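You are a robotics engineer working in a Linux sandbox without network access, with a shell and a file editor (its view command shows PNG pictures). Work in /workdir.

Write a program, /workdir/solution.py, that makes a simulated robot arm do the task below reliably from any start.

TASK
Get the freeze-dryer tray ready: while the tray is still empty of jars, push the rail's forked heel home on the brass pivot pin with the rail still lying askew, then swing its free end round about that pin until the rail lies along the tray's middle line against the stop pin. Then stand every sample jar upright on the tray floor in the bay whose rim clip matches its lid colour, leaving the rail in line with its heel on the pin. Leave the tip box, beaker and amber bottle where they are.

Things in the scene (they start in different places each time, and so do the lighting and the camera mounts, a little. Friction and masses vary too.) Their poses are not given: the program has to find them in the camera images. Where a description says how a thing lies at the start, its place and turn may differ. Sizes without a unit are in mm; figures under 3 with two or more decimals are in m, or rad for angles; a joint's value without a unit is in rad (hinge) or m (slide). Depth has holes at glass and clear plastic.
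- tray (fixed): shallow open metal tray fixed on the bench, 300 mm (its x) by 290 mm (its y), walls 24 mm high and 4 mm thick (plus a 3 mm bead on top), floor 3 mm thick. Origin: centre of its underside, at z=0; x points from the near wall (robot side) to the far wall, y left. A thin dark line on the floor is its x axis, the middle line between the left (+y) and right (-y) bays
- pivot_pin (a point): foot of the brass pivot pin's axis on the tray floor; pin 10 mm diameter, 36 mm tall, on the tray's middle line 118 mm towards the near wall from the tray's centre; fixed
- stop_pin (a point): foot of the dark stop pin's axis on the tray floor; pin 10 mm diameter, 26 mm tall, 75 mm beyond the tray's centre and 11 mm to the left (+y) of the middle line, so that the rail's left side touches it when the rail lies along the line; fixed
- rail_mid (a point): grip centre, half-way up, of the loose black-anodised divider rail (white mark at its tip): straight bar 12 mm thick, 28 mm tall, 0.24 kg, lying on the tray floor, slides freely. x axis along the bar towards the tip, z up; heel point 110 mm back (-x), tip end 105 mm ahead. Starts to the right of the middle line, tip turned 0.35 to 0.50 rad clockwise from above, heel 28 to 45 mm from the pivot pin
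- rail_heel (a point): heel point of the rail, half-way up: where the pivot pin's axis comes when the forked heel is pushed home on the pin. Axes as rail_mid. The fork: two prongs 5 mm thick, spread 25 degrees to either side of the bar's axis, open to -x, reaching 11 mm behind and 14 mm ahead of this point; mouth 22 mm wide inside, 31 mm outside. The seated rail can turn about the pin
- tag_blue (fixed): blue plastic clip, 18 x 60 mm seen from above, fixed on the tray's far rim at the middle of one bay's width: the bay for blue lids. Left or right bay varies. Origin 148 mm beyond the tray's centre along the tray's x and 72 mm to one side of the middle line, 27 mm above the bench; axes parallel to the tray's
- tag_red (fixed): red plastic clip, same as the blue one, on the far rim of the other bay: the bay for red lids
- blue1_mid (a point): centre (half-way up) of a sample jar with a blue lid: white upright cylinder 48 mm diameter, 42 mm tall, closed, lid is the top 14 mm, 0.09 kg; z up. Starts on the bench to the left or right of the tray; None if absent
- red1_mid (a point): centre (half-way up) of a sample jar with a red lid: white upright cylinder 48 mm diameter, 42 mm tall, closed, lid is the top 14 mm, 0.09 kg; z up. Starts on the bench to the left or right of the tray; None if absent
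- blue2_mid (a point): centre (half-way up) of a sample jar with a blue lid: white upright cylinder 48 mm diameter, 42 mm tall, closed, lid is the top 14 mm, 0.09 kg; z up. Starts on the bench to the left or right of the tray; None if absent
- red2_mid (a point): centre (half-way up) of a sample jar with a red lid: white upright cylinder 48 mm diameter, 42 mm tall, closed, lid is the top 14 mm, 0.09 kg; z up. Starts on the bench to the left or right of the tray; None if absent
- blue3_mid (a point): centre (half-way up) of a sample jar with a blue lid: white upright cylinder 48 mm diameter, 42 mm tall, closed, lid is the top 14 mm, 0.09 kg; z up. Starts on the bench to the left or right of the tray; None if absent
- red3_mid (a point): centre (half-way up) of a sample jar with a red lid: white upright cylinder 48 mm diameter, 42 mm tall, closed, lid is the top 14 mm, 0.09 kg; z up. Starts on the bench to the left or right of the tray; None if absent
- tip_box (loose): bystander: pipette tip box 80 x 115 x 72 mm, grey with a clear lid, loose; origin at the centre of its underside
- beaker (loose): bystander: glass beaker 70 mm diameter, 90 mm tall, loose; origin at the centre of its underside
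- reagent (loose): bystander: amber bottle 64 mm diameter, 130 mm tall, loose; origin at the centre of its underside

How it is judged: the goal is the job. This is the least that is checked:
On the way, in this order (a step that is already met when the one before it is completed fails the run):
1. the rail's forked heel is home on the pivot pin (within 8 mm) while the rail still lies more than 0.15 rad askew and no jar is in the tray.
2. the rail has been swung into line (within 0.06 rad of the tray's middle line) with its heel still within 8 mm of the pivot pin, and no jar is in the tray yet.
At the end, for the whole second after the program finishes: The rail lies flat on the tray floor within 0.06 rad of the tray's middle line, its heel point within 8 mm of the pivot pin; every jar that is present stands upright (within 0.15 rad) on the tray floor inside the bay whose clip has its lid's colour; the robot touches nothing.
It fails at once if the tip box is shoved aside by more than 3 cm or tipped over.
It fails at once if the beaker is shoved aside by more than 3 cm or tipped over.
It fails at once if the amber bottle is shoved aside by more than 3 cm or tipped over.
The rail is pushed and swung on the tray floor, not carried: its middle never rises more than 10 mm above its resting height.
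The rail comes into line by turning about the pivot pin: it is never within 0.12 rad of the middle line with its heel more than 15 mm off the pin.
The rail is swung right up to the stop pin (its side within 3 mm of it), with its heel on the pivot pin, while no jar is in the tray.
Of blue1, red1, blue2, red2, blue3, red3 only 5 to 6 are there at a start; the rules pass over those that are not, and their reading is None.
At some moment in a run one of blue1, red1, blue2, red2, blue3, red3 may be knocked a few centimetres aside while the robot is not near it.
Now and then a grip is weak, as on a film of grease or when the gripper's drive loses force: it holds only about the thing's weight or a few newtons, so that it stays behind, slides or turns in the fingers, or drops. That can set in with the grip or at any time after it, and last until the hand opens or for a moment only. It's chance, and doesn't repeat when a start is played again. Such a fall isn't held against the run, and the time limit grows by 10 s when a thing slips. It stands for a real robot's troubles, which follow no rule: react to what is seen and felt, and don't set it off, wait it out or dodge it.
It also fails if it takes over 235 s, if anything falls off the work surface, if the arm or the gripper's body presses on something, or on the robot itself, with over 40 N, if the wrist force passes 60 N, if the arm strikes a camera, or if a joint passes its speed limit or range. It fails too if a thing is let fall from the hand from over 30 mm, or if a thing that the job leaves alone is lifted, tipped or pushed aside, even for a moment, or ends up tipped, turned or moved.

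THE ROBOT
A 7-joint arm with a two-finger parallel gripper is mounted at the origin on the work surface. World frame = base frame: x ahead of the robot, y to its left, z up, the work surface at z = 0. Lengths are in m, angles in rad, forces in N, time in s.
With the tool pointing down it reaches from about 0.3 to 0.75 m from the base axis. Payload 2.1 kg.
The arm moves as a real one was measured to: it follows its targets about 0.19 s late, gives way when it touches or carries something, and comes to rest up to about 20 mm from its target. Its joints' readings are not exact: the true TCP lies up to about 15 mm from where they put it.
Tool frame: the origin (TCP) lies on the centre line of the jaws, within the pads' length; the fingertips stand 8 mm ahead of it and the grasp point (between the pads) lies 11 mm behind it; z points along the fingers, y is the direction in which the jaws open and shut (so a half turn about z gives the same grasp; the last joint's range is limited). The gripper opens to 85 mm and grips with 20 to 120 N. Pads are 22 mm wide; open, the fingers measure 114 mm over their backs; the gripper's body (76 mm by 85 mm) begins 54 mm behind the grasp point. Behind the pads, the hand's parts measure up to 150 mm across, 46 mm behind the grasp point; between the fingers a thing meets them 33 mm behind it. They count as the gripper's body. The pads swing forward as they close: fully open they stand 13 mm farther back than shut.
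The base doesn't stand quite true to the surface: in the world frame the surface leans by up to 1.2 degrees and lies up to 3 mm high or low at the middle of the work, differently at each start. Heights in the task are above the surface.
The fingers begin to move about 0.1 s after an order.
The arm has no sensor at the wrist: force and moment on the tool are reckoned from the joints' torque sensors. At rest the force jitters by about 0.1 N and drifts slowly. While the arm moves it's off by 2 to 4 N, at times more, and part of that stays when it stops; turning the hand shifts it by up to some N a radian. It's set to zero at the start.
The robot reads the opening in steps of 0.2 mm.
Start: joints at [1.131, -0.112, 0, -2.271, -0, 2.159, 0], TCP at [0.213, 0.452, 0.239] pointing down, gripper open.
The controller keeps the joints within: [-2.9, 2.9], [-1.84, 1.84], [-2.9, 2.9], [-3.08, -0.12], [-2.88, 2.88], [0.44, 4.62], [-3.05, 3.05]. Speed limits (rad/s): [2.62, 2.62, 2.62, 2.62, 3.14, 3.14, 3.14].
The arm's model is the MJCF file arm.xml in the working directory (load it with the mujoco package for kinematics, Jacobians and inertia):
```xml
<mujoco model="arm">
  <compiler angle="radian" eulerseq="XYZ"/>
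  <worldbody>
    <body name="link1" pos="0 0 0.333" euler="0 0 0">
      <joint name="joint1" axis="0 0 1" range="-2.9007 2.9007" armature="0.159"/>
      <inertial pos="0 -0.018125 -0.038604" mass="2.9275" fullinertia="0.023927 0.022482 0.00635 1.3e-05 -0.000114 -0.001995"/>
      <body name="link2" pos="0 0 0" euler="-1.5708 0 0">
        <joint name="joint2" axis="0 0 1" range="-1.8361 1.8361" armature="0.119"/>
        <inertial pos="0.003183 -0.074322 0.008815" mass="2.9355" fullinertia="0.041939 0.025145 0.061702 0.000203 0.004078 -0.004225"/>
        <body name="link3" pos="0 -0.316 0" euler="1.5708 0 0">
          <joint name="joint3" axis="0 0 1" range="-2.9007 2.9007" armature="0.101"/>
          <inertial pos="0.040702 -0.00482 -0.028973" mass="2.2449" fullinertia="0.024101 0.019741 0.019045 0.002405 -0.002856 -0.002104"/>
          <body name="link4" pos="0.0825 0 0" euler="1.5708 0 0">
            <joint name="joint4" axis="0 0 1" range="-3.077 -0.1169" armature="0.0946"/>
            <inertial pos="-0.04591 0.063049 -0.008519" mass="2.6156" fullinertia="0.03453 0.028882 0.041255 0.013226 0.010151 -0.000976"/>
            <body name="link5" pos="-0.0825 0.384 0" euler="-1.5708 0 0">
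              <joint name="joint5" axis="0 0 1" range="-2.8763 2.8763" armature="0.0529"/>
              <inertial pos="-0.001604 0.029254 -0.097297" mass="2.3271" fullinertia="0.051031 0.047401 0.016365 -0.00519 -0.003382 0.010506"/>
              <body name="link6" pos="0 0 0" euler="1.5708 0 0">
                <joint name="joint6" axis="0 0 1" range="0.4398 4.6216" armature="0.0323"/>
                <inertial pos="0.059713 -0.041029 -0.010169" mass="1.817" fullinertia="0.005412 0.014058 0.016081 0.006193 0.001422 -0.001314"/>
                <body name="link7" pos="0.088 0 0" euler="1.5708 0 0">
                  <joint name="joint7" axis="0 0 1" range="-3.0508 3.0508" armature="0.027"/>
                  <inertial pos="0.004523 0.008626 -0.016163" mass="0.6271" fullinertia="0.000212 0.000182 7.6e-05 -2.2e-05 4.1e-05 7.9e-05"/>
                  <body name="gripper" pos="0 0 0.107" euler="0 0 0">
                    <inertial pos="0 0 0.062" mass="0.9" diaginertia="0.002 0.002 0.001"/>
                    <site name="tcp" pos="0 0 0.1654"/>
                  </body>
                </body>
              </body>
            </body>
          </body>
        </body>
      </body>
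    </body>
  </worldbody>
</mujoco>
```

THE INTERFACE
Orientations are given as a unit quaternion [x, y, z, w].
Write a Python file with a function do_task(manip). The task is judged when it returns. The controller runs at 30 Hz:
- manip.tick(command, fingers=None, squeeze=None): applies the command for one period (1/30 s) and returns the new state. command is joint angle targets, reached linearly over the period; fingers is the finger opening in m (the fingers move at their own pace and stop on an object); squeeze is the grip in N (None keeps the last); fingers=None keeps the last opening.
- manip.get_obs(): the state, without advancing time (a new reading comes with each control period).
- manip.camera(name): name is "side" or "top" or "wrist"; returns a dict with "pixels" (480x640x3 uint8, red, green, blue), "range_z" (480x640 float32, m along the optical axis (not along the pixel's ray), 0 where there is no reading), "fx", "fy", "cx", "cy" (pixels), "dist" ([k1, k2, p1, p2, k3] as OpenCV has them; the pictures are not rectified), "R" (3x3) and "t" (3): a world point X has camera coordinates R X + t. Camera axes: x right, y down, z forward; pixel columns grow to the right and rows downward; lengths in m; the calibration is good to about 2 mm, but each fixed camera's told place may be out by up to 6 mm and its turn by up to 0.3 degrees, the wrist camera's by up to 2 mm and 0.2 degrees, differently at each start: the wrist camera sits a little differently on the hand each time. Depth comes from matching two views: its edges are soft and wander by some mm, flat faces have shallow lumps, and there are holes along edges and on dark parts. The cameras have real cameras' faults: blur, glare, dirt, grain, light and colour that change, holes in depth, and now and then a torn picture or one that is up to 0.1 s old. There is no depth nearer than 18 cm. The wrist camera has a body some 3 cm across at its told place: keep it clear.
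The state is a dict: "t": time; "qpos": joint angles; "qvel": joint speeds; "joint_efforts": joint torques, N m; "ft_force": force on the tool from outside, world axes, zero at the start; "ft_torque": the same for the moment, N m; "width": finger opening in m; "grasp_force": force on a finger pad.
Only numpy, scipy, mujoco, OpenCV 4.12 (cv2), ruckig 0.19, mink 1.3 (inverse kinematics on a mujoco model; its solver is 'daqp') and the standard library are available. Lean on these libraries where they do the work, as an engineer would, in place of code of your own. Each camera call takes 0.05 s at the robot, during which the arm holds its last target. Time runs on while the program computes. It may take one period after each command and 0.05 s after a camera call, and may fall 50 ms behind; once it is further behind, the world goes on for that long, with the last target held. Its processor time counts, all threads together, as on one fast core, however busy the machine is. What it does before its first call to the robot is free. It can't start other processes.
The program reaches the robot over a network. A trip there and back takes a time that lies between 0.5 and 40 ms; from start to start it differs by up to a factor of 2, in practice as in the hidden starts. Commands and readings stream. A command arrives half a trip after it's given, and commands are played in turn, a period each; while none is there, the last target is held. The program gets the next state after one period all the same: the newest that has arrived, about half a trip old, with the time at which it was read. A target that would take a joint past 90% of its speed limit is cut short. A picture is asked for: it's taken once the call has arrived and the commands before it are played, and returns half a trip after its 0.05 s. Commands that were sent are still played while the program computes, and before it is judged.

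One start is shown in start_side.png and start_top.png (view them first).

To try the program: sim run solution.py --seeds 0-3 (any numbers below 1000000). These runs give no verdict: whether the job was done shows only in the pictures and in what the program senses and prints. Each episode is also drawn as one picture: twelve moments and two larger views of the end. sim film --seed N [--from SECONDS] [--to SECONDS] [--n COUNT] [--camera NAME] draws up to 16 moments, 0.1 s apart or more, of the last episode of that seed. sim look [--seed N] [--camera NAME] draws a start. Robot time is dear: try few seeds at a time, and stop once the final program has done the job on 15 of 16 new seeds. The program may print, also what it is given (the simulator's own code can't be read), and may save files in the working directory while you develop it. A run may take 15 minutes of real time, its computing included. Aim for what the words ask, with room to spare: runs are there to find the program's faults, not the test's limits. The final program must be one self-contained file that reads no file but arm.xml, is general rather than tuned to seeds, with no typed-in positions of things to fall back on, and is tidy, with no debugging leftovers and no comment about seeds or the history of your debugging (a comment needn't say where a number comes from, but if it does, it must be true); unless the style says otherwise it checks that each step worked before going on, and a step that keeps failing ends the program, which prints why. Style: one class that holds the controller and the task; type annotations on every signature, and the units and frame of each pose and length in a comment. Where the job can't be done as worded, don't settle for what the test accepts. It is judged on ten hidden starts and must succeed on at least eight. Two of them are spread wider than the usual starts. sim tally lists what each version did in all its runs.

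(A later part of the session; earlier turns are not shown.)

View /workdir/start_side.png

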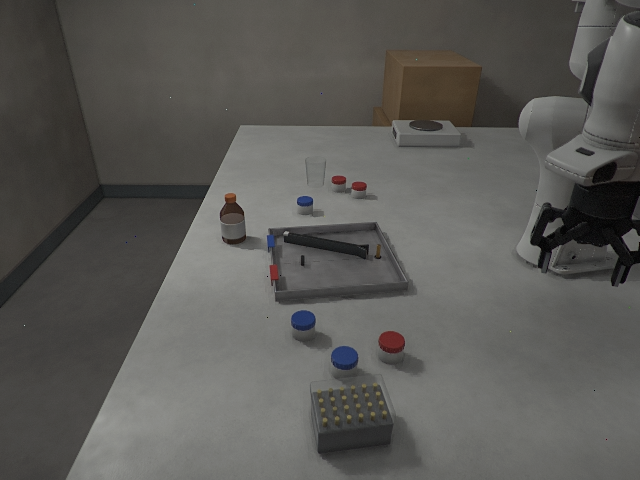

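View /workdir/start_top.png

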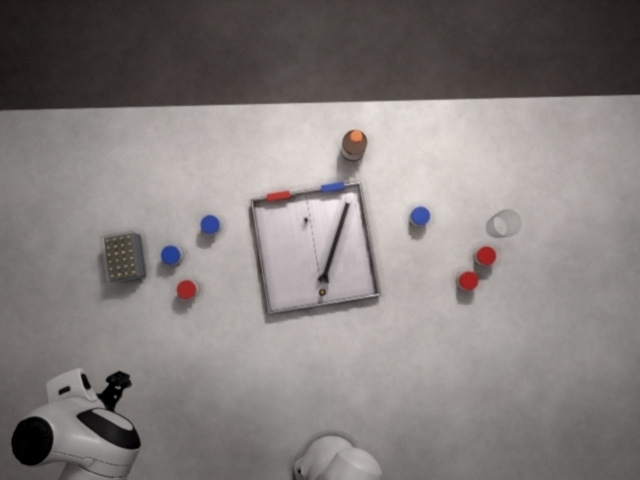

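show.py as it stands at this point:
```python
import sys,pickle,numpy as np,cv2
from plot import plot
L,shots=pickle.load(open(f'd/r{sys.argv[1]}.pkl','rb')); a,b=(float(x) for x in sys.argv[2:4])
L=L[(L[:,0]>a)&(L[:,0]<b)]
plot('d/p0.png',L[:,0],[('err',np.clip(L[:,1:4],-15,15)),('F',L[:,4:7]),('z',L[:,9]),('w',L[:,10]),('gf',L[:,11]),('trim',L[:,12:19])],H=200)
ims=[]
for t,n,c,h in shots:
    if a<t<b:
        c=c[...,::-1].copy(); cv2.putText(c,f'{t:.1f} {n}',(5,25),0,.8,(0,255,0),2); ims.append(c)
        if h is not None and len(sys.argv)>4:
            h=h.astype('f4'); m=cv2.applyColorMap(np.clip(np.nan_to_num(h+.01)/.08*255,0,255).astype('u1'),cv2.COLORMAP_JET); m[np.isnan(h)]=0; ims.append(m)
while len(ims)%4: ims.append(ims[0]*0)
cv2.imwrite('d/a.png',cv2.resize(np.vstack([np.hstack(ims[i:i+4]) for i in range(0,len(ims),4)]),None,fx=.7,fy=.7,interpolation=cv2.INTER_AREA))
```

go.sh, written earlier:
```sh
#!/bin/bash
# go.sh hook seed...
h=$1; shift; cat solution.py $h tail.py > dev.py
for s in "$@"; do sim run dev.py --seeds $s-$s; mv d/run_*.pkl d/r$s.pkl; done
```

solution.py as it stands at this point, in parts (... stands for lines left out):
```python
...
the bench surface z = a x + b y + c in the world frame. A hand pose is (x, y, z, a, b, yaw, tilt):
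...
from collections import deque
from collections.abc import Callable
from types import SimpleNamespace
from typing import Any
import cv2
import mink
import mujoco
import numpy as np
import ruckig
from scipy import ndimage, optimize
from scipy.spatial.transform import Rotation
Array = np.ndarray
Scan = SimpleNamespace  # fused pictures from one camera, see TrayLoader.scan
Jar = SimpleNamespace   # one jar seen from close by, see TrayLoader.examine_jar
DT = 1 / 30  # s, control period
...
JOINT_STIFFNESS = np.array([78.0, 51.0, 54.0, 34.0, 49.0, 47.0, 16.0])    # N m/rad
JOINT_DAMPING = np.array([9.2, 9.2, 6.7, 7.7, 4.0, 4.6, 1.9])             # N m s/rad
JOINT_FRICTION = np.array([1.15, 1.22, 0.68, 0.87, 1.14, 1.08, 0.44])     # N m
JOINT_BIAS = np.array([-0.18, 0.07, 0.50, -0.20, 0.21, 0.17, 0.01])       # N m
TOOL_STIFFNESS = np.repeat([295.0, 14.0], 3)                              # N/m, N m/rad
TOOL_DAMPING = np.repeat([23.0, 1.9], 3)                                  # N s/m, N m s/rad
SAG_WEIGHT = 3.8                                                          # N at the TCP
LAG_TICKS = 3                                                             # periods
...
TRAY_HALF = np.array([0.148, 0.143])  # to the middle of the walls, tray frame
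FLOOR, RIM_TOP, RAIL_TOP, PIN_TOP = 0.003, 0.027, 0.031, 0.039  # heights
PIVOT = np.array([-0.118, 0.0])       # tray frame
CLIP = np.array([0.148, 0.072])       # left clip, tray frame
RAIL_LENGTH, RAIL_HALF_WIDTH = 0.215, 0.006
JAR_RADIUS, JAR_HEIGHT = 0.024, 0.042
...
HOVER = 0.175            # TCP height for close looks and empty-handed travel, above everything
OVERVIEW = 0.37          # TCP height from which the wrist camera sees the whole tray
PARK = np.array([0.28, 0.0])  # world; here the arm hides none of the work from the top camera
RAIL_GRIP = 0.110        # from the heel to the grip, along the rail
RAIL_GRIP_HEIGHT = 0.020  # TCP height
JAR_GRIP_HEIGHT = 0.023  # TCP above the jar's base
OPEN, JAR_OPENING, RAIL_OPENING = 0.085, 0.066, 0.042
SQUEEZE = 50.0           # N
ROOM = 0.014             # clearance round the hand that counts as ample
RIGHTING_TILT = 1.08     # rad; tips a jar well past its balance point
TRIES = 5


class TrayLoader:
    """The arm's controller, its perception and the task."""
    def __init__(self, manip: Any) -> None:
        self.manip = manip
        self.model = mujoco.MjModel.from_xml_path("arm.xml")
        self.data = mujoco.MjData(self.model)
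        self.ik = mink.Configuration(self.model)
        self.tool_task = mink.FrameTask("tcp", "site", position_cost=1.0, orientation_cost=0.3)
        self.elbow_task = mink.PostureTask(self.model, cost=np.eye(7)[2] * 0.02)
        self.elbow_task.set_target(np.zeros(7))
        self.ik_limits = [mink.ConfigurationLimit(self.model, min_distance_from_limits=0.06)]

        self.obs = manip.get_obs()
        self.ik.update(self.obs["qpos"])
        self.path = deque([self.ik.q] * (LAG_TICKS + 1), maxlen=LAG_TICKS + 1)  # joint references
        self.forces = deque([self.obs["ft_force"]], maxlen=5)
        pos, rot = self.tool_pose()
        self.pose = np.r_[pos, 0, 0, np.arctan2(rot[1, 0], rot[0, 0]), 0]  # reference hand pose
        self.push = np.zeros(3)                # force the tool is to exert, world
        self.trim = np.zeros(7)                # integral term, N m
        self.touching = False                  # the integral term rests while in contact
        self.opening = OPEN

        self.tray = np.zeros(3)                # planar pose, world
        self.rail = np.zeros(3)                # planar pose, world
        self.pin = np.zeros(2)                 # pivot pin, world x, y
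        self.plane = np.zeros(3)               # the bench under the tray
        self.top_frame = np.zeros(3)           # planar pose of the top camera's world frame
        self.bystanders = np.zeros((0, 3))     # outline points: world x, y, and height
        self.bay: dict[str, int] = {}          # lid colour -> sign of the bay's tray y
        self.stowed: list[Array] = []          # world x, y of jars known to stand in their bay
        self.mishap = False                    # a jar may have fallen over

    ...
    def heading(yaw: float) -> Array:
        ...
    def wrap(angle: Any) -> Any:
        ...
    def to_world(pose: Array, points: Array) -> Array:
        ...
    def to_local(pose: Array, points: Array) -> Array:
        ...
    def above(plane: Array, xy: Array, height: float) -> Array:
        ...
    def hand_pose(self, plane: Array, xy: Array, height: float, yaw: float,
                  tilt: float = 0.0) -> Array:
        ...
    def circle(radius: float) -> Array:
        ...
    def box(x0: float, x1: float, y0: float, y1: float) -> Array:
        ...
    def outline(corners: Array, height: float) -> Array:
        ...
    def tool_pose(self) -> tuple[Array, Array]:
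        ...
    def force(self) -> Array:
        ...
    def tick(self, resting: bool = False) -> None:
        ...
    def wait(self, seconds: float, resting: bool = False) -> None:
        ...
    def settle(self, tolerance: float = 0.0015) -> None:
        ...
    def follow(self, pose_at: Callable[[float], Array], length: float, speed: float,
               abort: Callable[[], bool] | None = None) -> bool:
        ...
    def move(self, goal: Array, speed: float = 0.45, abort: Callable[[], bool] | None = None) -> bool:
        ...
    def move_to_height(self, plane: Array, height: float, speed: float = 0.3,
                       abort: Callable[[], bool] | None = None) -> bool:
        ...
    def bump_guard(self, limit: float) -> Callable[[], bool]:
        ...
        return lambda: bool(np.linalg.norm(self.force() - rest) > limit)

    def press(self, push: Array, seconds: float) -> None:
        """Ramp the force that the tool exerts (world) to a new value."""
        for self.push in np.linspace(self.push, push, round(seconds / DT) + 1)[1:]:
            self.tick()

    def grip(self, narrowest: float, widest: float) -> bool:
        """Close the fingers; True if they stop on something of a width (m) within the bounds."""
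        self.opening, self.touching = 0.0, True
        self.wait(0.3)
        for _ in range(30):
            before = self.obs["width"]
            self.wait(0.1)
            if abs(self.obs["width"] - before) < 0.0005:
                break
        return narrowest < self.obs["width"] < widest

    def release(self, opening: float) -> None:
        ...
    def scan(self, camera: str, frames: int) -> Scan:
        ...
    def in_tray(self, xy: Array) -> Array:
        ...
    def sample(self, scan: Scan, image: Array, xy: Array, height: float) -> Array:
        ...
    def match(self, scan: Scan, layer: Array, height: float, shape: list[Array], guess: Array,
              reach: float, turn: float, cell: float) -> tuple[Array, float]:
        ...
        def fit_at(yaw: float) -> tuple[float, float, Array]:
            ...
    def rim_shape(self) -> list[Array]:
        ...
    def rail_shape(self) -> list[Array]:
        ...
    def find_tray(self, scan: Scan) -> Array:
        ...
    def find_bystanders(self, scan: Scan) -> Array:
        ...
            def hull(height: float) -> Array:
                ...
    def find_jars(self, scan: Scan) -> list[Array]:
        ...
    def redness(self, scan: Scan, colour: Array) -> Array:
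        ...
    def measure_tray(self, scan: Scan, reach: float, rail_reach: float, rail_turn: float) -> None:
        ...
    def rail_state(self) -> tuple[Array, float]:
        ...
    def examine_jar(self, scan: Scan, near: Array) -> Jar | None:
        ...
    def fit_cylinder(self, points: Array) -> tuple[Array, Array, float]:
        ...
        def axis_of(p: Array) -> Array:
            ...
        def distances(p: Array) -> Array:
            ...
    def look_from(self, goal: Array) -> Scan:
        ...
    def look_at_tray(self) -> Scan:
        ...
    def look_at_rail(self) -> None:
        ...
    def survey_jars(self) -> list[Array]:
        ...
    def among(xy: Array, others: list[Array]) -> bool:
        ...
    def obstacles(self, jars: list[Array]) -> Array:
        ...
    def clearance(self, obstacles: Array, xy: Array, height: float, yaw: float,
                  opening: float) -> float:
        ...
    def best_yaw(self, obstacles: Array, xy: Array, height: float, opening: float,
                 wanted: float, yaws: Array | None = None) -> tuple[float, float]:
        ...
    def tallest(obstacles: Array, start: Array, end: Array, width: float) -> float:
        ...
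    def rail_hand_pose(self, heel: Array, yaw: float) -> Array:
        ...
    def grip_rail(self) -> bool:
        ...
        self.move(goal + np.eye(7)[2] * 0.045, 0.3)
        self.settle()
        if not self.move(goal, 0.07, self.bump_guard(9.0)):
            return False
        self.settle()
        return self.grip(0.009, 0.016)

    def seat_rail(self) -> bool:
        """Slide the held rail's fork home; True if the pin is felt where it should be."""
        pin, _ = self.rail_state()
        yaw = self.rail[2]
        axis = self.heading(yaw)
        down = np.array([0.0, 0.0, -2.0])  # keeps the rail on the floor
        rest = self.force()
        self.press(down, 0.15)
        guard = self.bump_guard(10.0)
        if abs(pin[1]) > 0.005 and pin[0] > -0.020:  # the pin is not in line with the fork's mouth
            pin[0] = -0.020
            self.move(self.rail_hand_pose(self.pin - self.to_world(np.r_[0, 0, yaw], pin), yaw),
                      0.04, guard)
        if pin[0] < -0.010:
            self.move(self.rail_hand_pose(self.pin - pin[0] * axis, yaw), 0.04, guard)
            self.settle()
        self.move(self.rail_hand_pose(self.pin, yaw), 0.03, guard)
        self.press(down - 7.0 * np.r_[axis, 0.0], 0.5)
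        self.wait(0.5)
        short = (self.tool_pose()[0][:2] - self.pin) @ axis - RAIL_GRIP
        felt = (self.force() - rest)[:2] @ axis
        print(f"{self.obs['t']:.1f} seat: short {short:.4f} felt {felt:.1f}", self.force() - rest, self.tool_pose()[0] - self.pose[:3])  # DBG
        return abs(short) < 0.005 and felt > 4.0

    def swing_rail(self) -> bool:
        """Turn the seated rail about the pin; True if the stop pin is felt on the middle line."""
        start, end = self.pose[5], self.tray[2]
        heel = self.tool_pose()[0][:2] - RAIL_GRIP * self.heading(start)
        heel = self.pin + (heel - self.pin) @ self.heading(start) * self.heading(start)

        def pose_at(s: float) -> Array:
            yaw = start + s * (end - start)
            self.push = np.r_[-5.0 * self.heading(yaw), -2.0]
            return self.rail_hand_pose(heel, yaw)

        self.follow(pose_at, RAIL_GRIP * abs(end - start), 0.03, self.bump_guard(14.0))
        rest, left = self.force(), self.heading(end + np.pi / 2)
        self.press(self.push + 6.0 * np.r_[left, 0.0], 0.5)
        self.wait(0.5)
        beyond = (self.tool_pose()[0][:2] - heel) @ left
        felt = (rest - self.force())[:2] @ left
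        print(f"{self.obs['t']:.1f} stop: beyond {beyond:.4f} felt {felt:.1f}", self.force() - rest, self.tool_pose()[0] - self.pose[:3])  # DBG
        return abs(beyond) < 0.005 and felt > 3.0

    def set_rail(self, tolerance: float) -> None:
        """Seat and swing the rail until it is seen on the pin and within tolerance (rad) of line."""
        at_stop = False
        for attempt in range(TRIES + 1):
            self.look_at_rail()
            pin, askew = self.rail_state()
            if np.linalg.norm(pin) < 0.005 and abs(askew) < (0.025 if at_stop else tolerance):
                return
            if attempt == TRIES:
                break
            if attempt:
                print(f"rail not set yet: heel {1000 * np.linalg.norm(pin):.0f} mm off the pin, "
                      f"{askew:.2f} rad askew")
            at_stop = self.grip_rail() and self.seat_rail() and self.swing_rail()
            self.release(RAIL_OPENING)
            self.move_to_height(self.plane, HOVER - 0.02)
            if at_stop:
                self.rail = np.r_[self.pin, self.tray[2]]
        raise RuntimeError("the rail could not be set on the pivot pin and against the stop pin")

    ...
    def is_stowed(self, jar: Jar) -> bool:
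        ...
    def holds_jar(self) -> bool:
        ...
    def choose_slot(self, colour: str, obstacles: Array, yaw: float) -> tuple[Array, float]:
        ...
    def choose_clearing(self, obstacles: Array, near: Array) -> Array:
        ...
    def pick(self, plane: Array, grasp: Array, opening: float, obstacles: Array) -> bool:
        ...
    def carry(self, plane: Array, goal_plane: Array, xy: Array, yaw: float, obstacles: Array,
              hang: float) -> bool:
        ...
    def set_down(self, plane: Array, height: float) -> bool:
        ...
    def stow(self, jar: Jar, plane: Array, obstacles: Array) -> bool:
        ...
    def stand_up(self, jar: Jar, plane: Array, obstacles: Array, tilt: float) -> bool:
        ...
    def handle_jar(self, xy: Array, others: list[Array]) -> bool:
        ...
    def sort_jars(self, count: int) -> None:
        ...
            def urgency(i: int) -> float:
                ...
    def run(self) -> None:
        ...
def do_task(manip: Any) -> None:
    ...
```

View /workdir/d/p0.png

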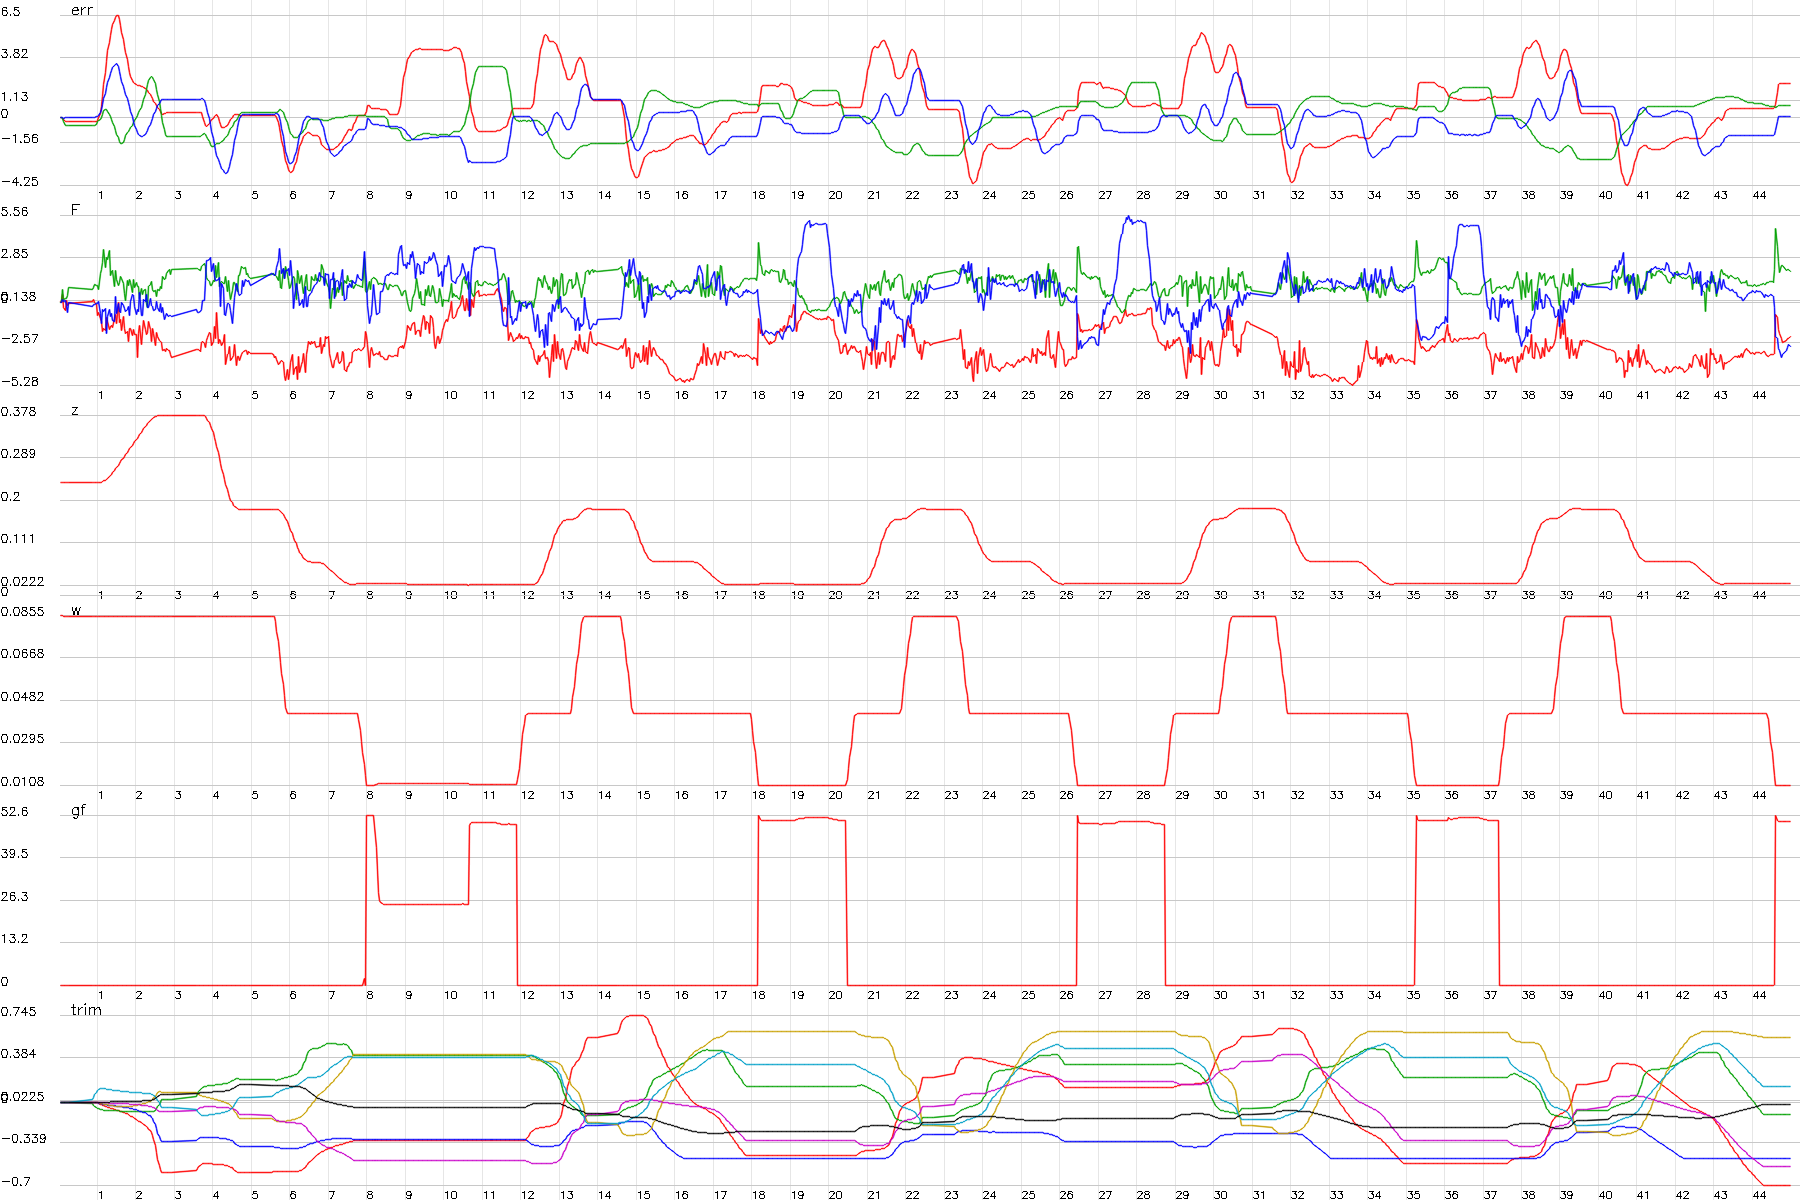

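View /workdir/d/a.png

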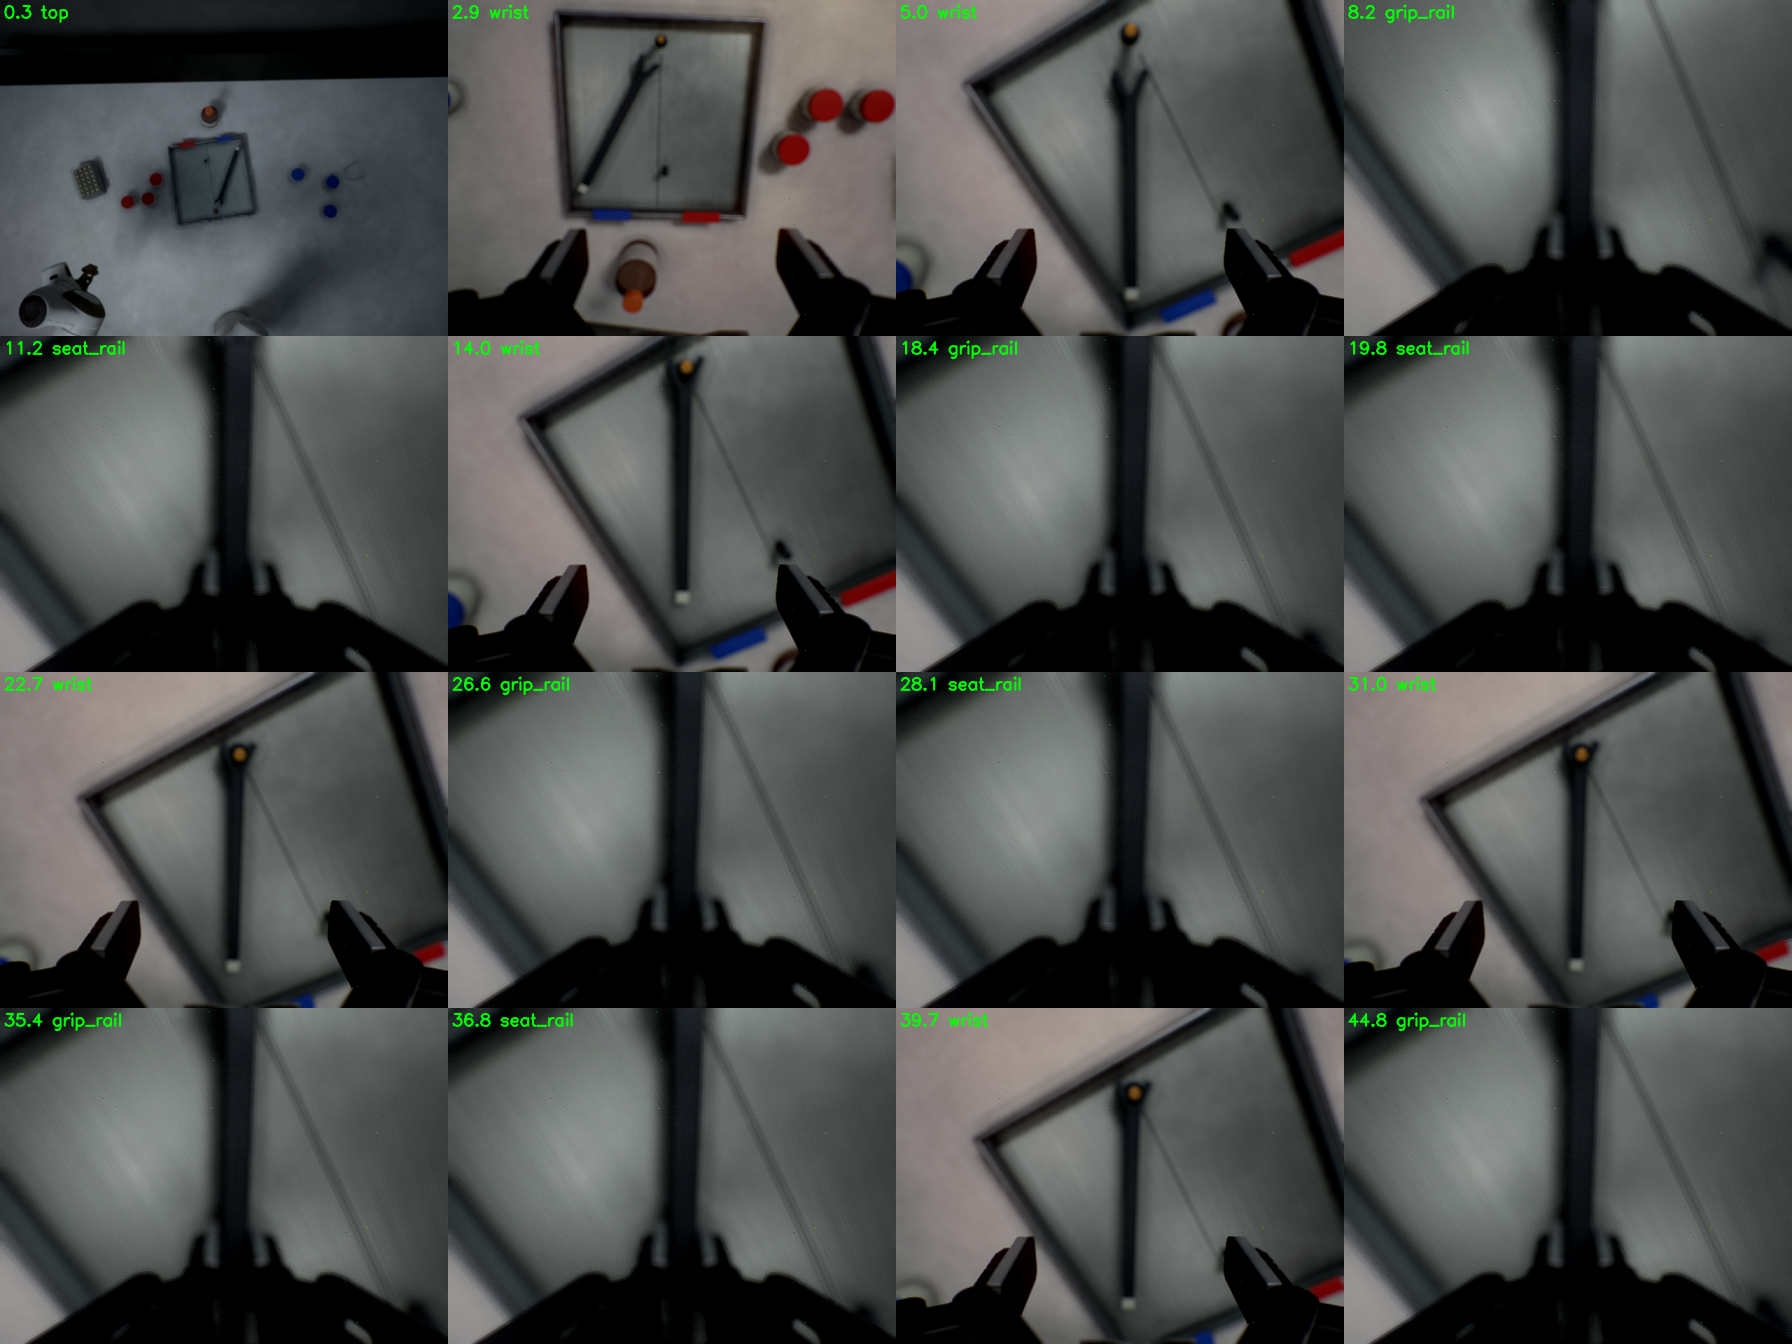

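```bash
cd /workdir; python - <<'E'
s=open('solution.py').read()
s=s.replace('''        self.trim = np.zeros(7) ''','''        self.unloaded = np.zeros(3)            # force reading just before the last grip, world
        self.trim = np.zeros(7) ''')
s=s.replace('''        self.opening, self.touching = 0.0, True
''','''        self.opening, self.touching, self.unloaded = 0.0, True, self.force()
''')
s=s.replace('''    def grip(self,''','''    def bear(self, *wanted: Array) -> bool:
        """One step of force control towards exerting each of some square-on forces (world).

        Returns True if all of them are nearly reached.
        """
        reached = True
        for force in wanted:
            lacking = 1 - (self.unloaded - self.force()) @ force / (force @ force)
            self.push = np.clip(self.push + 0.09 * lacking * force, -20.0, 20.0)
            reached &= bool(lacking * np.linalg.norm(force) < 2.0)
        return reached

    def strayed(self, limit: float) -> bool:
        """Whether the TCP is more than limit (m) from its reference, seen from above."""
        return bool(np.linalg.norm(self.tool_pose()[0][:2] - self.pose[:2]) > limit)

    def feel_for(self, *wanted: Array) -> bool:
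        """Push harder until the forces (world) are met; False if the hand gives way instead."""
        met = 0
        for _ in range(round(3.0 / DT)):
            met += self.bear(*wanted)
            self.tick()
            if met > 6 or self.strayed(0.008):
                break
        return met > 6 and not self.strayed(0.006)

    def grip(self,''')
a=s.index('    def seat_rail'); b=s.index('    def set_rail')
s=s[:a]+'''    def seat_rail(self) -> bool:
        """Slide the held rail's fork home; True if the pin is felt where it should be."""
        pin, _ = self.rail_state()
        yaw = self.rail[2]
        axis = self.heading(yaw)
        heels = [self.pin]
        if pin[0] < -0.010 or abs(pin[1]) > 0.005:  # first line the fork's mouth up with the pin
            gap = max(-pin[0], 0.020)
            heels = [self.rail[:2] + (gap + pin[0]) * axis, self.pin + gap * axis, self.pin]
        bumped = self.bump_guard(12.0)

        def blocked() -> bool:
            self.bear(ON_FLOOR)
            return bumped()

        if not all(self.move(self.rail_hand_pose(heel, yaw), 0.03, blocked) for heel in heels):
            return False
        ok = self.feel_for(ON_FLOOR, np.r_[-8.0 * axis, 0.0])
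        print(f"{self.obs['t']:.1f} seat: {ok}", self.force() - self.unloaded, self.push, self.tool_pose()[0] - self.pose[:3])  # DBG
        return ok

    def swing_rail(self) -> bool:
        """Turn the seated rail about the pin; True if the stop pin is felt on the middle line."""
        start, end = self.pose[5], self.tray[2]
        heel = self.tool_pose()[0][:2] - RAIL_GRIP * self.heading(start)
        self.move(self.rail_hand_pose(heel, start), 0.03)
        bumped = self.bump_guard(14.0)

        def blocked() -> bool:
            self.bear(ON_FLOOR, np.r_[-5.0 * self.heading(self.pose[5]), 0.0])
            return bumped() or self.strayed(0.010)

        if not self.follow(lambda s: self.rail_hand_pose(heel, start + s * (end - start)),
                           RAIL_GRIP * abs(end - start), 0.025, blocked):
            return False
        ok = self.feel_for(ON_FLOOR, np.r_[-5.0 * self.heading(end), 0.0],
                           np.r_[7.0 * self.heading(end + np.pi / 2), 0.0])
        print(f"{self.obs['t']:.1f} stop: {ok}", self.force() - self.unloaded, self.push, self.tool_pose()[0] - self.pose[:3])  # DBG
        return ok

'''+s[b:]
s=s.replace('''ROOM = 0.014 ''','''ON_FLOOR = np.array([0.0, 0.0, -1.5])  # N, world; keeps the held rail on the tray floor
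ROOM = 0.014 ''')
open('solution.py','w').write(s)
E
./go.sh hook0.py 1; python show.py 1 0 45
```

```text
seed 1: ran (112.09 s, 2.66 s of it while the program computed)
  peaks (forces smoothed over 0.04 s; joint_speed as a share of its limit): {'wrist_N': 10.92, 'joint_speed': 0.57}
  printed:
    top tray [0.5413 0.0856 0.1226] 0.45280781388282776
    2.9 tray [0.5578 0.0601 0.0956] 0.6839479804039001 rail [ 0.4783  0.0358 -0.3983] 0.8373496532440186 pin [0.0005 0.002 ] 0.53324294090271 state (array([-0.0404, -0.0007]), np.float64(-0.4938868235387255)) [ 0.0023 -0.0136  0.0044]
    clips 0.7755003 -0.56301236
    4.9 tray [0.5548 0.0646 0.1064] 0.3694639503955841 rail [ 0.4757  0.0372 -0.3818] 0.903144359588623 pin [0.001 0.001] 0.8083063960075378 state (array([-0.0405,  0.0008]), np.float64(-0.4881854873942877)) [ 0.0004 -0.0138  0.0049]
    11.3 seat: False [ 4.2597 -0.9152  1.7606] [-12.558    5.042   -1.1679] [-0.0057  0.0061 -0.0063]
    14.2 tray [0.5548 0.0646 0.1064] 0.3678584396839142 rail [ 0.4407  0.0512 -0.3818] 0.8889176845550537 pin [0.0015 0.001 ] 0.8848411440849304 state (array([-0.0023,  0.0011]), np.float64(-0.4881854873942877)) [ 0.0006 -0.0134  0.0049]
    rail not set yet: heel 3 mm off the pin, -0.49 rad askew
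    20.5 seat: True [ 7.0749 -2.2847  1.1836] [-10.4585   4.1991  -2.3083] [ 0.0002  0.003  -0.0011]
    23.9 stop: True [ 6.2372 -5.9654  1.1643] [-4.8007  7.4772 -4.1574] [-0.0002  0.0018 -0.0003]
    26.8 tray [0.5563 0.0646 0.1064] 0.42866212129592896 rail [0.4389 0.0531 0.0965] 0.876737117767334 pin [0.     0.0015] 0.7460697889328003 state (array([0.0001, 0.0005]), np.float64(-0.0099122366839266)) [ 0.0014 -0.0103  0.0053]
    hole 366 0.0031536081272974803 117 [0.7788 0.0862]
    hole 648 0.004910836050856737 0 [ 0.5622 -0.451 ]
    hole 1565 0.009974537238993886 0 [0.5392 0.5456]
    bump [ 0.555  -0.2584] 0.03765665135085419 250 0.17779709394129356
    bump [0.5678 0.2678] 0.03543758140032265 218 0.19163170713326888
    bump [ 0.5182 -0.3839] 0.038642601754109634 222 0.05826157058533705
    bump [0.4989 0.2991] 0.03874157750675264 255 0.1606259020191341
    bump [0.4905 0.3756] 0.03838929797562463 259 0.09084677353381321
    bump [ 0.4178 -0.3637] 0.036503121324085036 238 0.13601835372209659
    bump [0.7667 0.0452] 0.027824660787329335 91 0.005846356379687591
    bump [ 0.5521 -0.2586] 0.03902823707865841 233 0.17753346172156811
    bump [0.5674 0.2685] 0.0361238408493684 207 0.19088855216913772
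    bump [ 0.5192 -0.3841] 0.03894868592301007 215 0.05772384350771417
    bump [0.4986 0.2983] 0.039846021871267547 246 0.16147291945549258
    bump [0.4914 0.3743] 0.036019733033871515 250 0.09158606679576388
    bump [ 0.4172 -0.3627] 0.03792076680951561 243 0.13714103457448712
    30.9 jar [0.5614 0.2735] [-0.006  0.005] score 0.85 lid [ 0.003 -0.002  0.042] rough 0.0004 red 0.79
       pick red tilt 0.00 yaw -0.87 gap 0.0199 opening 0.066
    37.9 set down: early -0.0020 [-3.5637  1.8096  3.9103] [-0.001   0.0003 -0.    ] 0.046349999999999995
    bump [0.7672 0.0437] 0.027108923607579778 85 0.005465953827656916
    bump [0.6343 0.1412] 0.04010440814285598 245 0.1462859970745162
    bump [ 0.5523 -0.2595] 0.03696586333078183 246 0.1766398583807517
    bump [ 0.5174 -0.3831] 0.03911960971035061 213 0.05929086863699549
    bump [0.4983 0.2988] 0.039024328767520045 255 0.1610037119860562
    bump [ 0.4177 -0.3622] 0.03622932592991228 234 0.13707989481699043
    bump [0.453  0.4282] 0.03987705283734664 259 0.08429676198015099
    43.6 jar [0.4923 0.3038] [-0.006  0.005] score 0.87 lid [-0.0072 -0.0037  0.042 ] rough 0.0004 red 0.82
       pick red tilt 0.00 yaw 0.54 gap 0.0457 opening 0.066
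    50.4 set down: early -0.0006 [-1.9034  0.236   5.5257] [-0.001   0.0015  0.0014] 0.046349999999999995
    bump [0.6357 0.1418] 0.04213480540803631 242 0.1454015613741667
    bump [ 0.554  -0.2589] 0.03629737225221695 230 0.1772535651633749
    bump [0.5507 0.132 ] 0.043237485457872885 233 0.22006608293362312
    bump [ 0.5192 -0.3846] 0.038594277260407955 204 0.05723732849399365
    bump [ 0.4185 -0.3641] 0.035851335221029006 227 0.13528581854952532
    bump [0.4542 0.4276] 0.03820187473496452 251 0.0833200167651546
    56.0 jar [ 0.559  -0.2639] [ 0.005 -0.005] score 0.86 lid [-0.0039 -0.0046  0.0419] rough 0.0004 red -0.68
       pick blue tilt 0.00 yaw -0.44 gap 0.0494 opening 0.066
    63.2 set down: early -0.0031 [-2.4328  0.5611  2.7913] [-0.001   0.0003 -0.0011] 0.046349999999999995
    bump [ 0.6533 -0.005 ] 0.04162666533407467 233 0.11826254218011109
    bump [0.6348 0.142 ] 0.041267303201190084 230 0.1462282085679927
    bump [0.5505 0.1309] 0.04138834982732481 229 0.2199508868775972
    bump [ 0.519  -0.3835] 0.03935843087696387 215 0.05838065684574761
    bump [ 0.4169 -0.3623] 0.03735772142996647 236 0.13758938343506263
    bump [0.4527 0.4279] 0.03889325037060635 250 0.08466441769470175
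    69.0 jar [0.4457 0.4379] [-0.007  0.01 ] score 0.86 lid [-0.0071  0.0058  0.0419] rough 0.0004 red 0.83
       pick red tilt 0.00 yaw 0.76 gap 0.0574 opening 0.066
    76.5 set down: early -0.0018 [-0.8777 -0.2799  2.2617] [-0.0013  0.      0.0002] 0.04725
    bump [ 0.6522 -0.0043] 0.040382929548586605 240 0.11903150544299926
    bump [0.637  0.1413] 0.04207969094330192 235 0.14402654372854004
    bump [0.5511 0.1315] 0.040545879211628624 219 0.219564958127485
    bump [ 0.5182 -0.3848] 0.03986658788533256 228 0.05743761479408374
    bump [0.4637 0.1237] 0.04182022933528886 236 0.3021752631491969
    bump [ 0.4183 -0.3623] 0.03731149912985877 229 0.13658799489471102
    81.9 jar [ 0.4173 -0.3753] [-0.001 -0.013] score 0.89 lid [-0.0071  0.0024  0.042 ] rough 0.0004 red -0.63
       pick blue tilt 0.00 yaw -0.71 gap 0.0452 opening 0.066
    90.2 set down: early -0.0022 [-4.3593  2.5054  3.7197] [-0.001   0.0002 -0.0002] 0.046349999999999995
    bump [ 0.6537 -0.0036] 0.04095476775507853 238 0.11736184546447043
    bump [0.6356 0.1413] 0.041006669366474284 242 0.14521294294432677
    bump [ 0.5644 -0.0115] 0.0440155101144406 236 0.20425264936741439
    bump [0.5503 0.1313] 0.041105549652580994 217 0.2202614633190447
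    bump [ 0.5184 -0.3835] 0.03952218658583568 213 0.058533631390350685
    bump [0.4638 0.1237] 0.040728322352435876 238 0.3021436116496376
    95.8 jar [ 0.5254 -0.3915] [ 0.007 -0.008] score 0.85 lid [-0.0037 -0.0002  0.0421] rough 0.0004 red -0.66
       pick blue tilt 0.00 yaw -1.16 gap 0.0205 opening 0.066
    105.0 set down: early -0.0025 [-3.4422  1.2426  2.3056] [-0.0015 -0.0002 -0.0005] 0.04725
    bump [ 0.6533 -0.0044] 0.04072543031305556 226 0.11805261300366937
    bump [0.6344 0.1415] 0.04126729088623063 232 0.14635517856807265
    bump [ 0.5634 -0.0122] 0.04284499726270255 227 0.20540591299175406
    bump [0.5491 0.1326] 0.041158828480344294 216 0.22182183339402406
    bump [ 0.4772 -0.0197] 0.042097958856330095 229 0.290758744321696
    bump [0.4648 0.1231] 0.04225958265519367 225 0.30104219028759527
    110.1 tray [0.5578 0.0601 0.0956] 0.6879028677940369 rail [0.4413 0.0502 0.091 ] 0.7716665863990784 pin [-0.0005  0.0015] 0.51068115234375 state (array([-0.0015,  0.0003]), np.float64(-0.004591340151633538)) [ 0.0024 -0.0139  0.0041]
    110.1 jar [0.6369 0.1386] [ 0.001 -0.009] score 0.83 lid [ 0.0136 -0.0006  0.045 ] rough 0.0005 red 0.76
    110.1 jar [0.5524 0.1292] [ 0.004 -0.009] score 0.92 lid [0.0098 0.0013 0.0448] rough 0.0005 red 0.68
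    110.1 jar [ 0.6527 -0.0086] [ 0.001 -0.009] score 0.87 lid [-0.0057 -0.0081  0.0449] rough 0.0006 red -0.62
    110.1 jar [0.4659 0.1199] [ 0.005 -0.009] score 0.75 lid [-0.0137 -0.0131  0.0449] rough 0.0006 red 0.63
    110.1 jar [ 0.5652 -0.0149] [ 0.001 -0.006] score 0.88 lid [ 0.008  -0.0025  0.0453] rough 0.0006 red -0.59
    110.1 jar [ 0.4777 -0.0233] [ 0.001 -0.005] score 0.80 lid [-0.0081  0.0099  0.0452] rough 0.0006 red -0.58
    done: 6 jars in their bays, rail 0.005 rad off line, heel 1.5 mm off the pin
seed 1 drawn, picture: /workdir/pics/film_21_1.png
1 run
```

View /workdir/pics/film_21_1.png

View /workdir/d/p0.png

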